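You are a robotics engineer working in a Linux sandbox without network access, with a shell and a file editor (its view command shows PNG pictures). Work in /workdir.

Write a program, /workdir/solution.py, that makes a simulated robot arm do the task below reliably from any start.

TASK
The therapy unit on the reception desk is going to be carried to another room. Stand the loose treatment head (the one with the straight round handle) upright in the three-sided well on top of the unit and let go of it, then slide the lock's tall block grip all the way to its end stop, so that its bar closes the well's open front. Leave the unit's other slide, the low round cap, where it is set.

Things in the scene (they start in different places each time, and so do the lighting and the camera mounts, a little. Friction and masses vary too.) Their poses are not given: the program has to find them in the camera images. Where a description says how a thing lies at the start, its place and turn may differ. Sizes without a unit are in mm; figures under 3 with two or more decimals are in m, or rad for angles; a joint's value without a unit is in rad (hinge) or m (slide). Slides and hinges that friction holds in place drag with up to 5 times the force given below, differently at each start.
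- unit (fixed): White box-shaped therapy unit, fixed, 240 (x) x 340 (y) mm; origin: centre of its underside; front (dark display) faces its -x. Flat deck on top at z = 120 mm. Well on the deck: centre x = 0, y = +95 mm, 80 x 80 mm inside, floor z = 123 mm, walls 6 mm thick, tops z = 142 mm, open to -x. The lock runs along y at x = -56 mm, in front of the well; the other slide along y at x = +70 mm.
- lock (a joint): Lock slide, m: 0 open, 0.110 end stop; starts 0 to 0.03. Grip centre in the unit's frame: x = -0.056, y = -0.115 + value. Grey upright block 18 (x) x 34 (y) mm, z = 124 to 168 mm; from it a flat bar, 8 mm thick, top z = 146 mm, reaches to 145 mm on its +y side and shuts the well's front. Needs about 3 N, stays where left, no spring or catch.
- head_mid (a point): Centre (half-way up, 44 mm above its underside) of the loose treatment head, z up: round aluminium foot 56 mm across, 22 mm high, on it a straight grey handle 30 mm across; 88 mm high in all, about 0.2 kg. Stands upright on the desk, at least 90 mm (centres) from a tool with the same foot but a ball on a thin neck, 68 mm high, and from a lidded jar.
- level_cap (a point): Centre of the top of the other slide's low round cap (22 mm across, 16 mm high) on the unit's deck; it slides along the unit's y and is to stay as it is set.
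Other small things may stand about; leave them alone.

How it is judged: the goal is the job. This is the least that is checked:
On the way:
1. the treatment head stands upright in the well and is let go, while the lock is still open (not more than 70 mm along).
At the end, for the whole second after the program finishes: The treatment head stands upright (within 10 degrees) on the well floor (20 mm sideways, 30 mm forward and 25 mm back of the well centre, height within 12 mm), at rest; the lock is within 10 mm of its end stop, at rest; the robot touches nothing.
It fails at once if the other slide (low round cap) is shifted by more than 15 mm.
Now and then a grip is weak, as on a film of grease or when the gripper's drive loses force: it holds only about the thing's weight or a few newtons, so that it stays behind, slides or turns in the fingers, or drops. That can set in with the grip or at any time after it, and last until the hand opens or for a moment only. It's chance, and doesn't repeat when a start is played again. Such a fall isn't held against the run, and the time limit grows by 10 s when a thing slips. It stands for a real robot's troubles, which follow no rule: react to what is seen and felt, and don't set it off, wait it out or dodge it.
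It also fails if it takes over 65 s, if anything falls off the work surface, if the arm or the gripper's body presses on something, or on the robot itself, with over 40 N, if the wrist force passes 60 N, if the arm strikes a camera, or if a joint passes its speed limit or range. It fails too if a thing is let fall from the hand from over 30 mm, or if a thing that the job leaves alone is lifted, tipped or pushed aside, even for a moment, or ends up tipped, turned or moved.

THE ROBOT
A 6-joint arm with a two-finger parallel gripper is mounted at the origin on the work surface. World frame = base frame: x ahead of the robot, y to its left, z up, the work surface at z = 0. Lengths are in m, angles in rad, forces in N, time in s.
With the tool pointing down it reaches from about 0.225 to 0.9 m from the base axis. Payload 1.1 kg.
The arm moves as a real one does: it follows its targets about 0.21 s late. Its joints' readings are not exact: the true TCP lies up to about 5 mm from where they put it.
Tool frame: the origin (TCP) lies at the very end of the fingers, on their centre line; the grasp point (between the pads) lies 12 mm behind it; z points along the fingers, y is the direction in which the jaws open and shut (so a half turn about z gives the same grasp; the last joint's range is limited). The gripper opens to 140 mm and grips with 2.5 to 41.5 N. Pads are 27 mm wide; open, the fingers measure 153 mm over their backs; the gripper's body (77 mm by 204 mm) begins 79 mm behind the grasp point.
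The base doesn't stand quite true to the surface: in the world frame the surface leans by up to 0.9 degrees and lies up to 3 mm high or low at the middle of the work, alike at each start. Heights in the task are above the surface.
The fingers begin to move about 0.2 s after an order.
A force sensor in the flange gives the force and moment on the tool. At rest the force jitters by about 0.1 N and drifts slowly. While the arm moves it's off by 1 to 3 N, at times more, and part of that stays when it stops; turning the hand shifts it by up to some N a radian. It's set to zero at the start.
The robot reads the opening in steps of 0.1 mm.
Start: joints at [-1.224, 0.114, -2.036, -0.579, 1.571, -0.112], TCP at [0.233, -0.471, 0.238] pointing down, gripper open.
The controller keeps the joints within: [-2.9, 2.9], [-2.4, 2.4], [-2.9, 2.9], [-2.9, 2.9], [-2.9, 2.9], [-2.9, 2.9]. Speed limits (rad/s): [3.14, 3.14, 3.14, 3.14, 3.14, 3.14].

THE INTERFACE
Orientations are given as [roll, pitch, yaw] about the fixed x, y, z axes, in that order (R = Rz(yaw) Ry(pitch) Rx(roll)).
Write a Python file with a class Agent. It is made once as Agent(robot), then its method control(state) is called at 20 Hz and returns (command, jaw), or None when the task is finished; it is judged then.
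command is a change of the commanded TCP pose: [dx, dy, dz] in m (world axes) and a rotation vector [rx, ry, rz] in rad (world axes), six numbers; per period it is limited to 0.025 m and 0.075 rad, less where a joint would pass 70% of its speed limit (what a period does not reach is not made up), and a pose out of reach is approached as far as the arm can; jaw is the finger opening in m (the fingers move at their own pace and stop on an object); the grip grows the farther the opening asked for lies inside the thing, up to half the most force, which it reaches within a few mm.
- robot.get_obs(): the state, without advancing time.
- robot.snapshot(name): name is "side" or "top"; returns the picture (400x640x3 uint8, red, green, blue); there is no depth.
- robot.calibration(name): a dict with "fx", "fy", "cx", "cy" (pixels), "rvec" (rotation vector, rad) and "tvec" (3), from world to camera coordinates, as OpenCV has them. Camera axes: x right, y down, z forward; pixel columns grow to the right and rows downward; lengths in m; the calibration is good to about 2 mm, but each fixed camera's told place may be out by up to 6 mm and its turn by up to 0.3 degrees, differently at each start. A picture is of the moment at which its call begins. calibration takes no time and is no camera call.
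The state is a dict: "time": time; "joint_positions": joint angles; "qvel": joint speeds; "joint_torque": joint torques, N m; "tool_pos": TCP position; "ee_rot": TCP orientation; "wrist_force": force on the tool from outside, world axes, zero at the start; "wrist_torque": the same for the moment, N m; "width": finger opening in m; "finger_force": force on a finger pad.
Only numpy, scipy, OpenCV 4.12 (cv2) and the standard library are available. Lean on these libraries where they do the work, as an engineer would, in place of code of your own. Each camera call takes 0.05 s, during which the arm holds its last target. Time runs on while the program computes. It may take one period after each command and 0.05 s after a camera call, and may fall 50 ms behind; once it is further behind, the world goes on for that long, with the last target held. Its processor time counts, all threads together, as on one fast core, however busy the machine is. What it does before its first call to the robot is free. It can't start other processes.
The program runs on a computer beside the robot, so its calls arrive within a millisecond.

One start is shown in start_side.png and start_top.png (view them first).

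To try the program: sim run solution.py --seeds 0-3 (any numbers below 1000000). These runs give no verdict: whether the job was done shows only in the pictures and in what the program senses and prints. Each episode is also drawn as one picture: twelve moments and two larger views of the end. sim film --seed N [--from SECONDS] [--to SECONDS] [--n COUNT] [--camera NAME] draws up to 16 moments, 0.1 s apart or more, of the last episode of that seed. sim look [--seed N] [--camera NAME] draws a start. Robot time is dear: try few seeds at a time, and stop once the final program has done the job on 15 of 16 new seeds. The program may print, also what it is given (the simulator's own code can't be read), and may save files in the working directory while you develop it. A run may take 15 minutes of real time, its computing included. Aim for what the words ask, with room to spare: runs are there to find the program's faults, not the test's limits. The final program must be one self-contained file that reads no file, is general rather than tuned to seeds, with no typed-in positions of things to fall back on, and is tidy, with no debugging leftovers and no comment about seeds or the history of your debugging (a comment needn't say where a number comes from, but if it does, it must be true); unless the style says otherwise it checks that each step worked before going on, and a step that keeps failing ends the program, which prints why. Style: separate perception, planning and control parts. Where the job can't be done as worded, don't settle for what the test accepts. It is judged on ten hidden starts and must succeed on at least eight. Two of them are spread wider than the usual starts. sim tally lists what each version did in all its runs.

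View /workdir/start_side.png

View /workdir/start_top.png

```bash
cd /workdir; ls -la; sim --help; sim run --help; sim look --help; nproc; python3 --version
```

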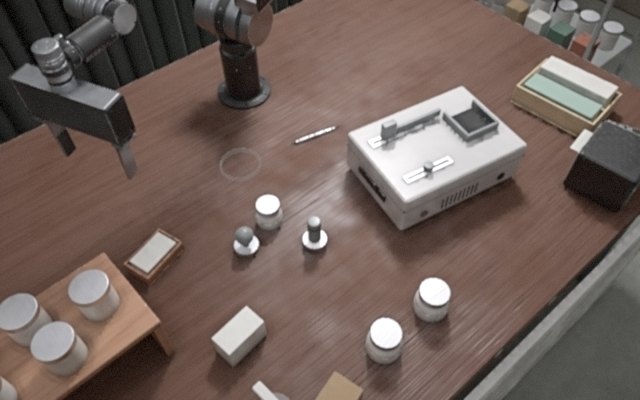

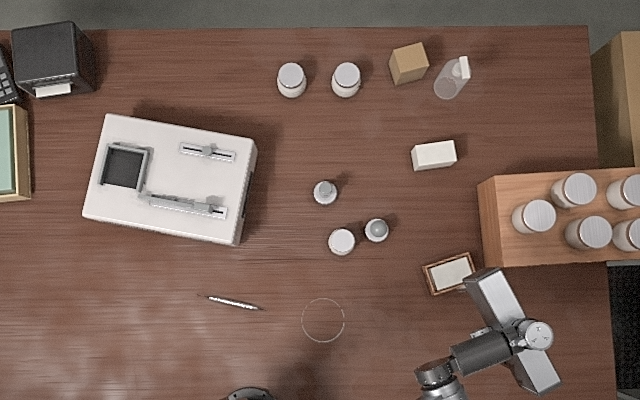

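```text
total 748
drwxr-xr-x  3 agent agent   4096 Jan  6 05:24 .
drwxr-xr-x 23 root  root    4096 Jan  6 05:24 ..
drwxr-xr-x  2 agent agent   4096 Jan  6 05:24 pics
-rw-r--r--  1 agent agent 355421 Jan  1  1970 start_side.png
-rw-r--r--  1 agent agent 396675 Jan  1  1970 start_top.png
usage: sim [-h] {run,look,film,tally} ...

positional arguments:
  {run,look,film,tally}

options:
  -h, --help            show this help message and exit
usage: sim run [-h] [--seeds SEEDS] [--film] program

positional arguments:
  program

options:
  -h, --help     show this help message and exit
  --seeds SEEDS
  --film
usage: sim look [-h] [--seed SEED] [--camera CAMERA]

options:
  -h, --help       show this help message and exit
  --seed SEED
  --camera CAMERA
4
Python 3.13.15
```

```bash
cd /workdir; mkdir -p dev data; cat > dev/grab.py <<'E'
import numpy as np, pickle, time, os
class Agent:
    def __init__(s, robot):
        s.r=robot
    def control(s, st):
        d={n:(s.r.snapshot(n), s.r.calibration(n)) for n in ('side','top')}
        d['st']=st
        k=len(os.listdir('/workdir/data'))
        pickle.dump(d,open('/workdir/data/g%03d.pkl'%k,'wb'))
        print(k,st,d['side'][1],d['top'][1])
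        return None
E
sim run dev/grab.py --seeds 0-1; ls -la data pics; sim look --seed 2; sim tally
```

```text
seed 0: ran (1.4 s)
  peaks (forces smoothed over 0.04 s; joint_speed as a share of its limit): {'wrist_N': 0.02, 'joint_speed': 0.0}
  printed:
    0 {'time': 0.0, 'joint_positions': array([-1.22400394,  0.11381292, -2.03697041, -0.57775463,  1.57080641,
           -0.11202023]), 'qvel': array([ 5.62319327e-04, -7.41051297e-04, -1.86285566e-03, -1.01013114e-03,
           -1.34332176e-03, -4.55520352e-05]), 'joint_torque': array([ -0.02667398, -14.5750626 ,  10.26587075,  -2.19755056,
            -0.01705403,   0.01908165]), 'tool_pos': array([ 0.23224319, -0.46997034,  0.23772244]), 'ee_rot': array([-3.14133308e+00,  2.21725874e-03, -1.11198343e+00]), 'wrist_force': array([0., 0., 0.]), 'wrist_torque': array([-8.21015035e-05, -1.15519438e-03,  6.98789097e-04]), 'finger_force': 0.0, 'width': 0.13968} {'fx': 542.3161332312254, 'fy': 542.3161332312254, 'cx': 319.6545410129541, 'cy': 198.12549177798437, 'rvec': array([ 2.24609103,  1.1025685 , -0.3726977 ]), 'tvec': array([-0.1960619 , -0.30316526,  1.51446159])} {'fx': 546.7292664958597, 'fy': 546.7292664958597, 'cx': 311.78877910266044, 'cy': 205.7567413027733, 'rvec': array([ 2.1344082 , -2.14989828,  0.16716188]), 'tvec': array([-0.13703566,  0.50702249,  1.21364403])}
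seed 1: ran (1.4 s)
  peaks (forces smoothed over 0.04 s; joint_speed as a share of its limit): {'wrist_N': 0.02, 'joint_speed': 0.0}
  printed:
    1 {'time': 0.0, 'joint_positions': array([-1.22399461,  0.11382147, -2.03698342, -0.57776391,  1.57080905,
           -0.11199557]), 'qvel': array([-5.26423769e-04,  2.64366536e-05, -1.63064553e-03, -4.20400542e-04,
            1.68631043e-03,  1.32819173e-03]), 'joint_torque': array([ -0.01628702, -14.6378725 ,  10.2895774 ,  -2.19043726,
             0.03587561,   0.04452687]), 'tool_pos': array([ 0.23224691, -0.46996454,  0.23771329]), 'ee_rot': array([-3.14132915e+00,  2.22916115e-03, -1.11199876e+00]), 'wrist_force': array([0., 0., 0.]), 'wrist_torque': array([0.01338936, 0.00892573, 0.00504526]), 'finger_force': 0.0, 'width': 0.13968} {'fx': 542.3161332312254, 'fy': 542.3161332312254, 'cx': 319.6545410129541, 'cy': 198.12549177798437, 'rvec': array([ 2.27948786,  1.06298556, -0.38652157]), 'tvec': array([-0.21687588, -0.29264108,  1.51739223])} {'fx': 546.7292664958597, 'fy': 546.7292664958597, 'cx': 311.78877910266044, 'cy': 205.7567413027733, 'rvec': array([ 2.11361497, -2.15696253,  0.17064661]), 'tvec': array([-0.11529687,  0.5048098 ,  1.23332126])}
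2 run
data:
total 3016
drwxr-xr-x 2 agent agent    4096 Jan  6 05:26 .
drwxr-xr-x 5 agent agent    4096 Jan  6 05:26 ..
-rw-r--r-- 1 agent agent 1537218 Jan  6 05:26 g000.pkl
-rw-r--r-- 1 agent agent 1537218 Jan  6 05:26 g001.pkl

pics:
total 8
drwxr-xr-x 2 agent agent 4096 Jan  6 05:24 .
drwxr-xr-x 5 agent agent 4096 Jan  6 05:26 ..
picture: /workdir/pics/look_1.png
version 1, dev/grab.py: 2 runs, on seeds 0-1; peak wrist force 0 N, highest fall 0 mm, largest shift of a thing to be left alone 0 mm
The program as it stands hasn't run.
```

```bash
cd /workdir; sim run dev/grab.py --seeds 2-23 >/dev/null; cat > dev/mont.py <<'E'
import pickle,cv2,numpy as np,glob
F=sorted(glob.glob('data/g*.pkl'))
for n in('top','side'):
  for k in range(0,len(F),12):
    I=[pickle.load(open(f,'rb'))[n][0][:,:,::-1] for f in F[k:k+12]]
    cv2.imwrite(f'pics/m_{n}{k}.png',np.vstack([np.hstack(I[i:i+3]) for i in range(0,12,3)]))
d=pickle.load(open(F[0],'rb'))
for n in('top','side'):
    c=d[n][1];R=cv2.Rodrigues(c['rvec'])[0];print(n,-R.T@c['tvec'],R)
E
python3 dev/mont.py
```

View /workdir/pics/m_top0.png

View /workdir/pics/m_side0.png

View /workdir/pics/m_top12.png

```text
top [ 0.31393502 -0.13772555  1.27720746] [[-0.00732847 -0.99997235  0.00126415]
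 [-0.98814956  0.00704798 -0.15333221]
 [ 0.15331906 -0.00237286 -0.98817389]]
side [ 1.04770481 -0.58438593  0.99234624] [[ 0.61506762  0.78837585  0.01246375]
 [ 0.61912559 -0.47311463 -0.62677432]
 [-0.48823696  0.39322521 -0.77910115]]
```

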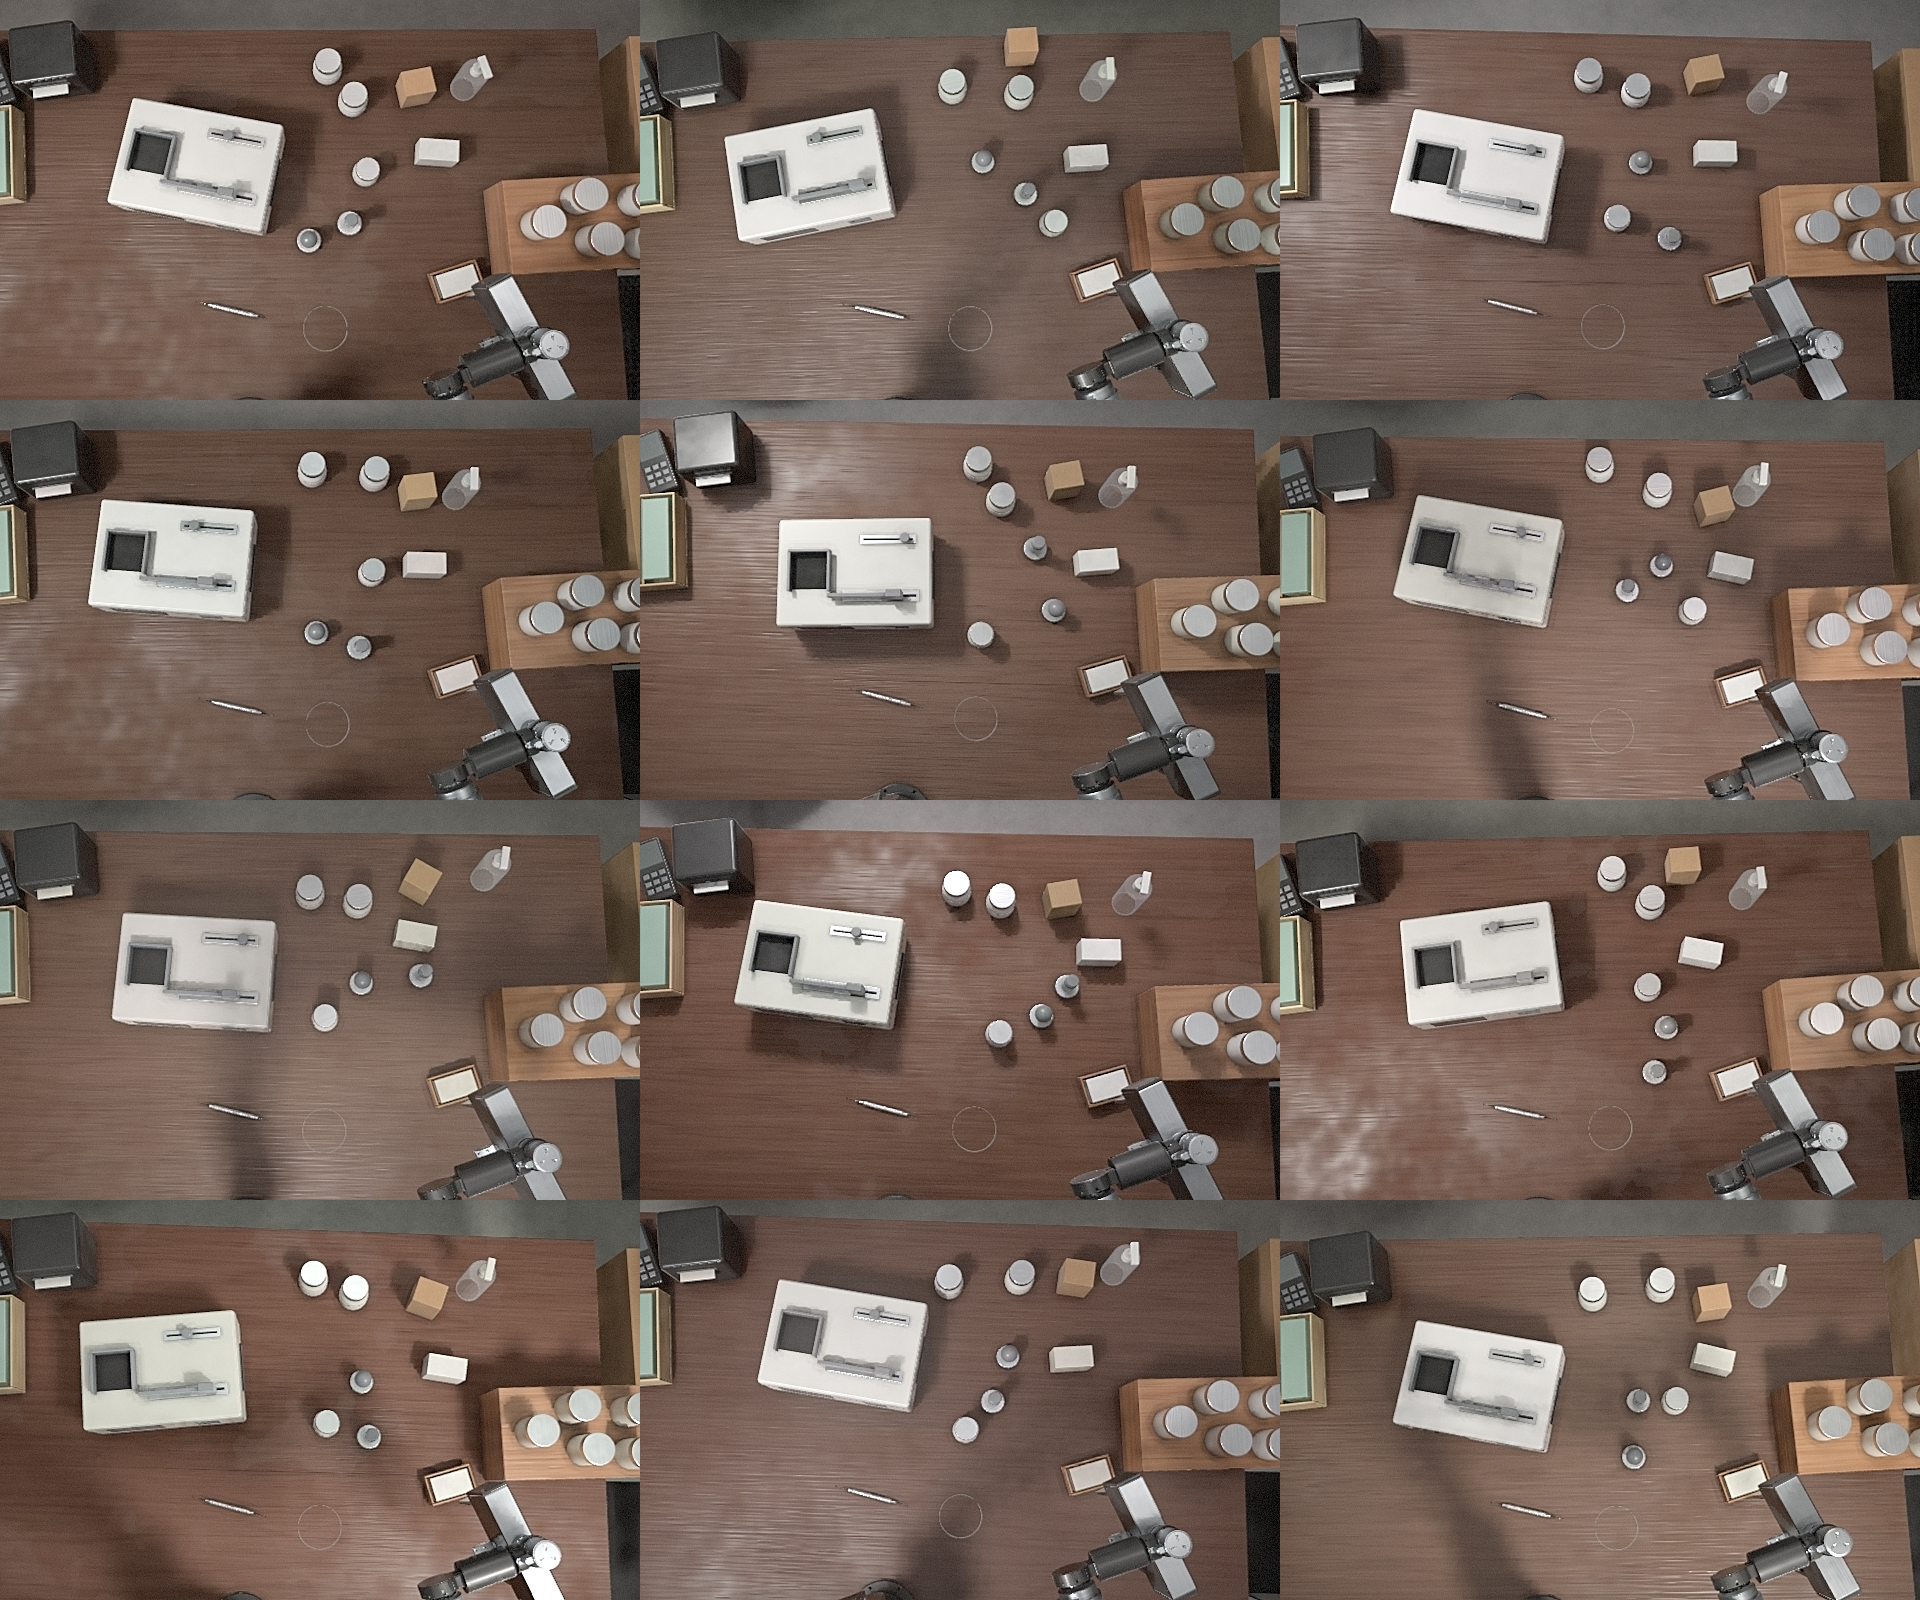

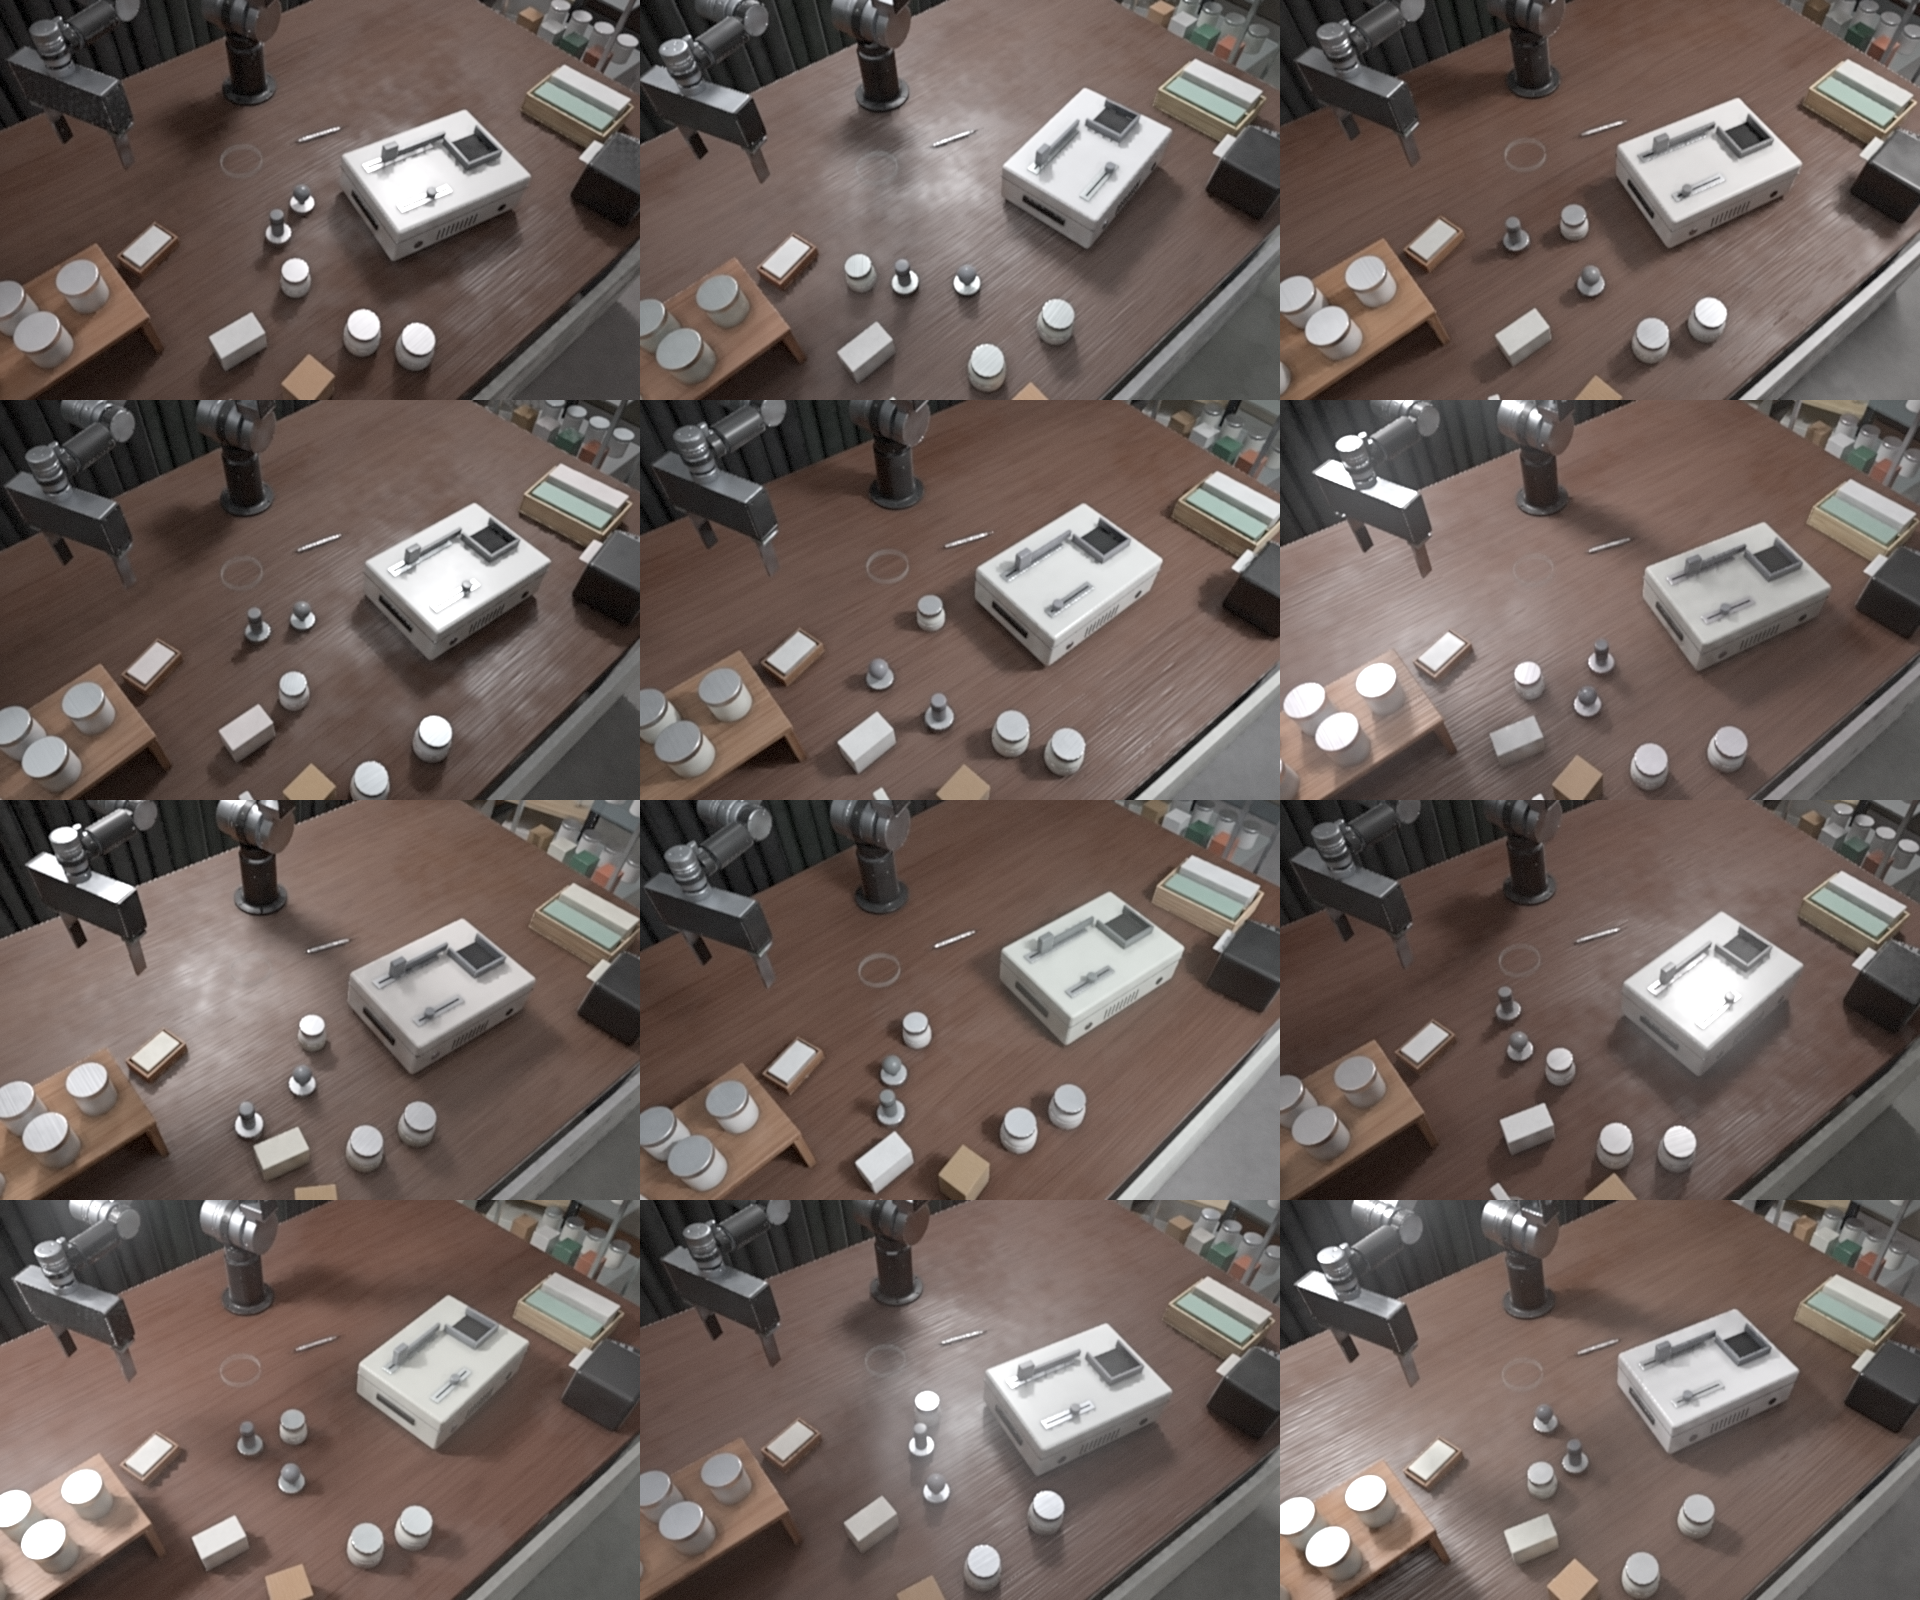

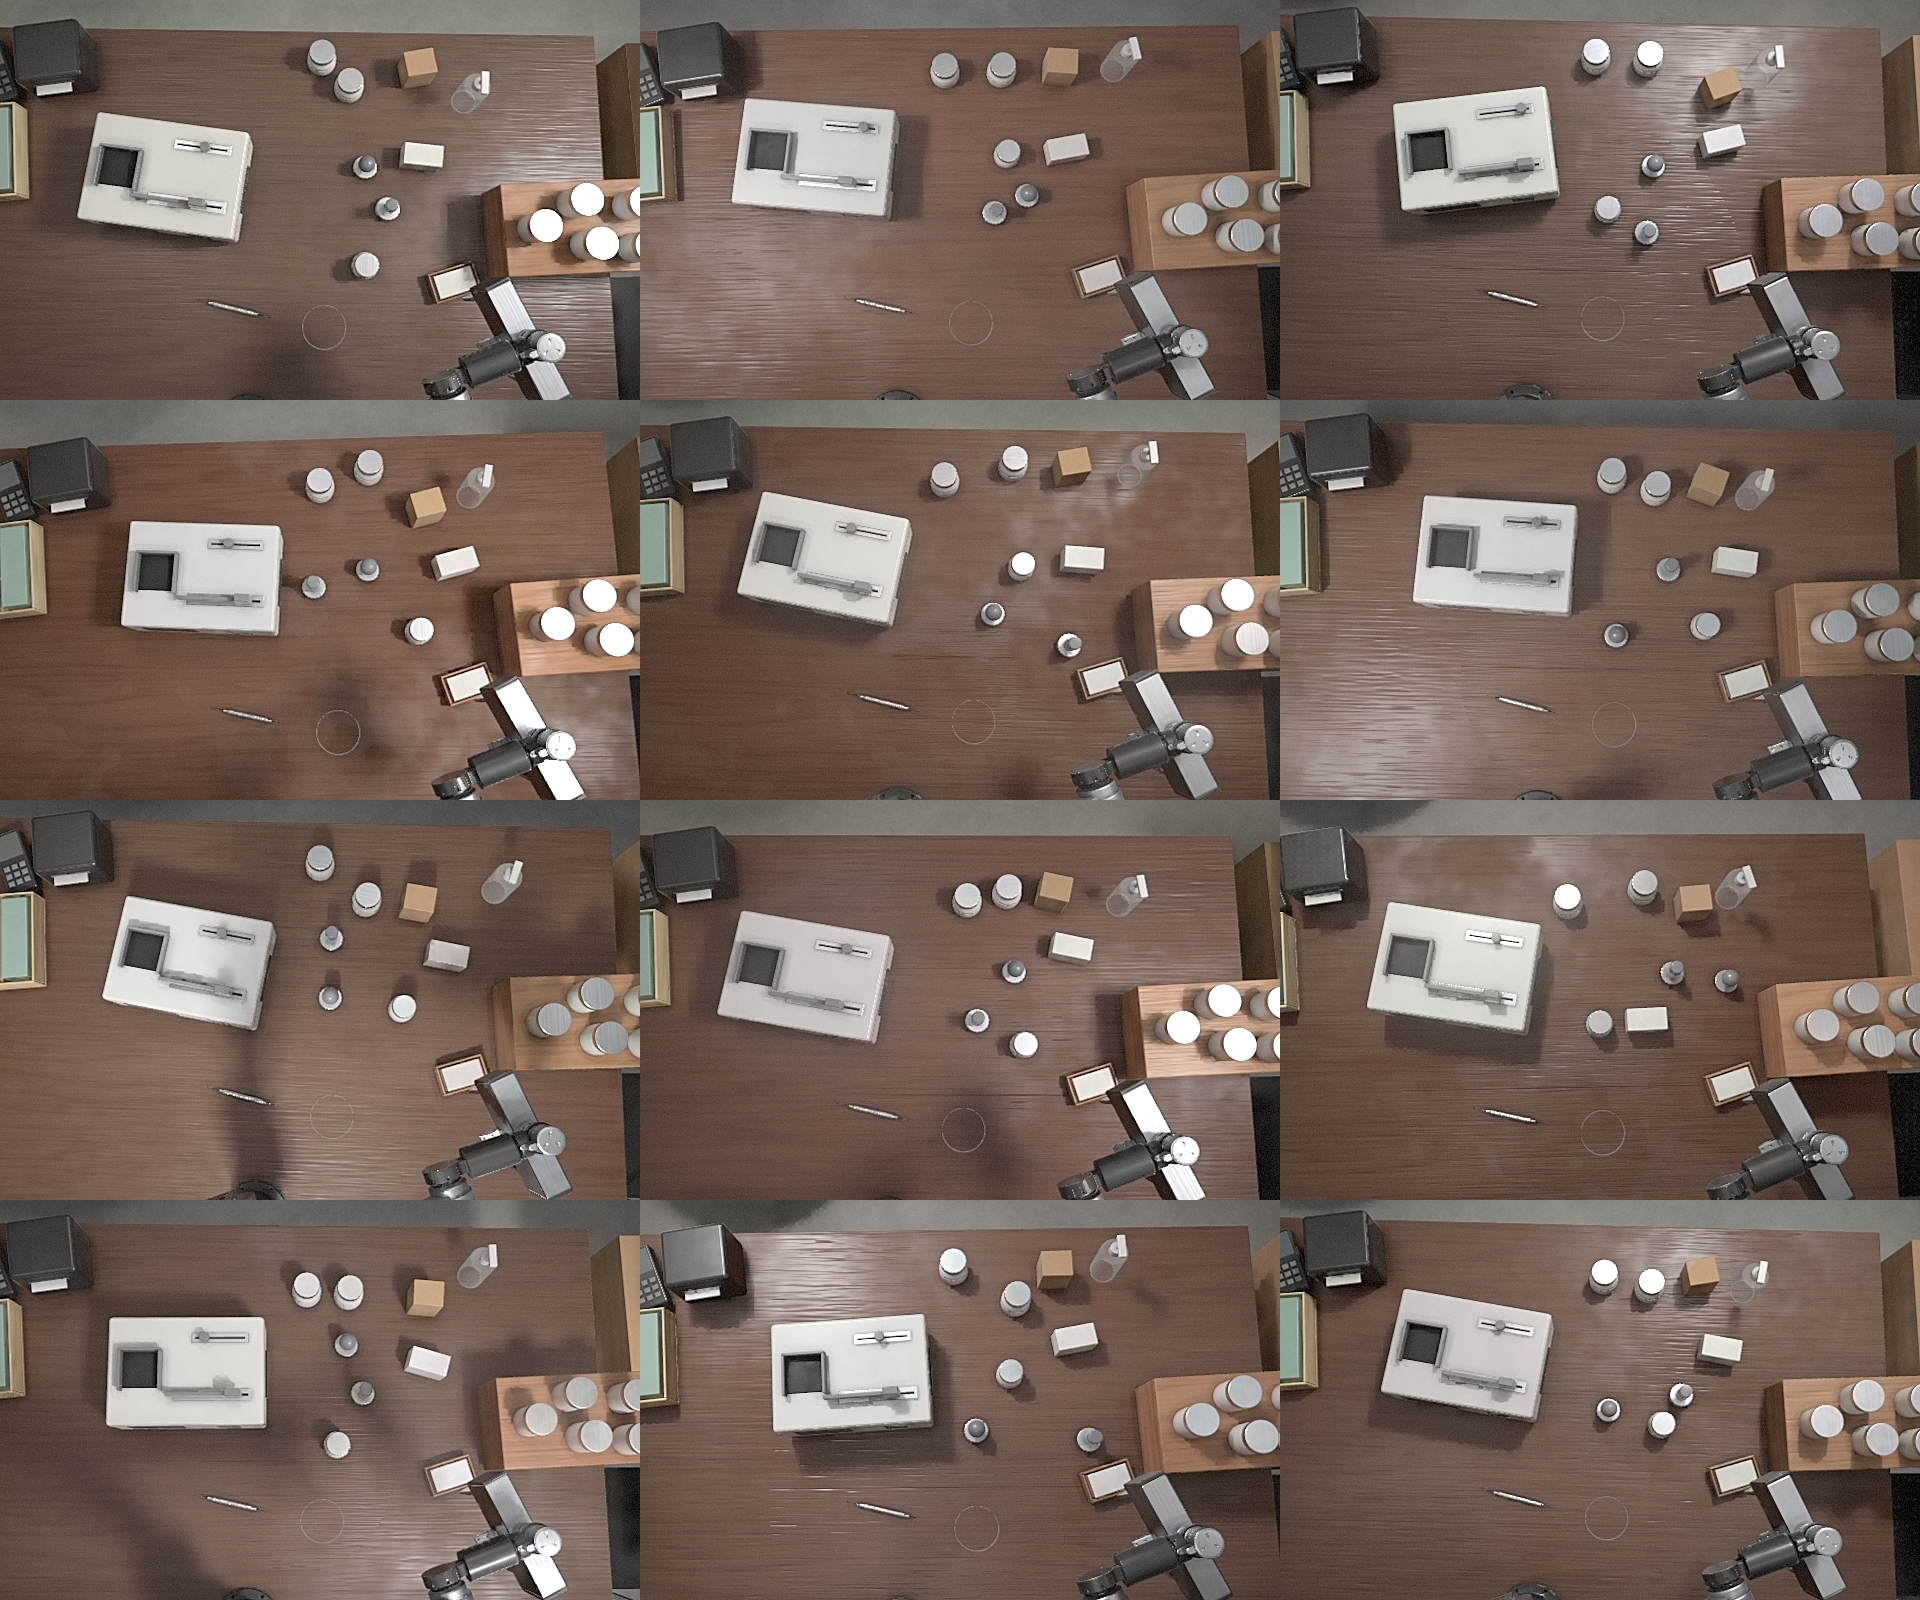

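```bash
cd /workdir; cat > dev/zoom.py <<'E'
import pickle,cv2,numpy as np,glob
F=sorted(glob.glob('data/g*.pkl'))
rows=[]
for k,(t,s) in {0:((100,90),(255,95)),4:((130,100),(215,95))}.items():
    d=pickle.load(open(F[k],'rb'))
    a=d['top'][0][t[1]:t[1]+170,t[0]:t[0]+300,::-1];b=d['side'][0][s[1]:s[1]+240,s[0]:s[0]+300,::-1]
    rows.append(cv2.resize(np.vstack([a,b]),None,fx=3.3,fy=3.3,interpolation=cv2.INTER_CUBIC))
cv2.imwrite('pics/z.png',np.hstack(rows))
E
python3 dev/zoom.py
```

View /workdir/pics/z.png

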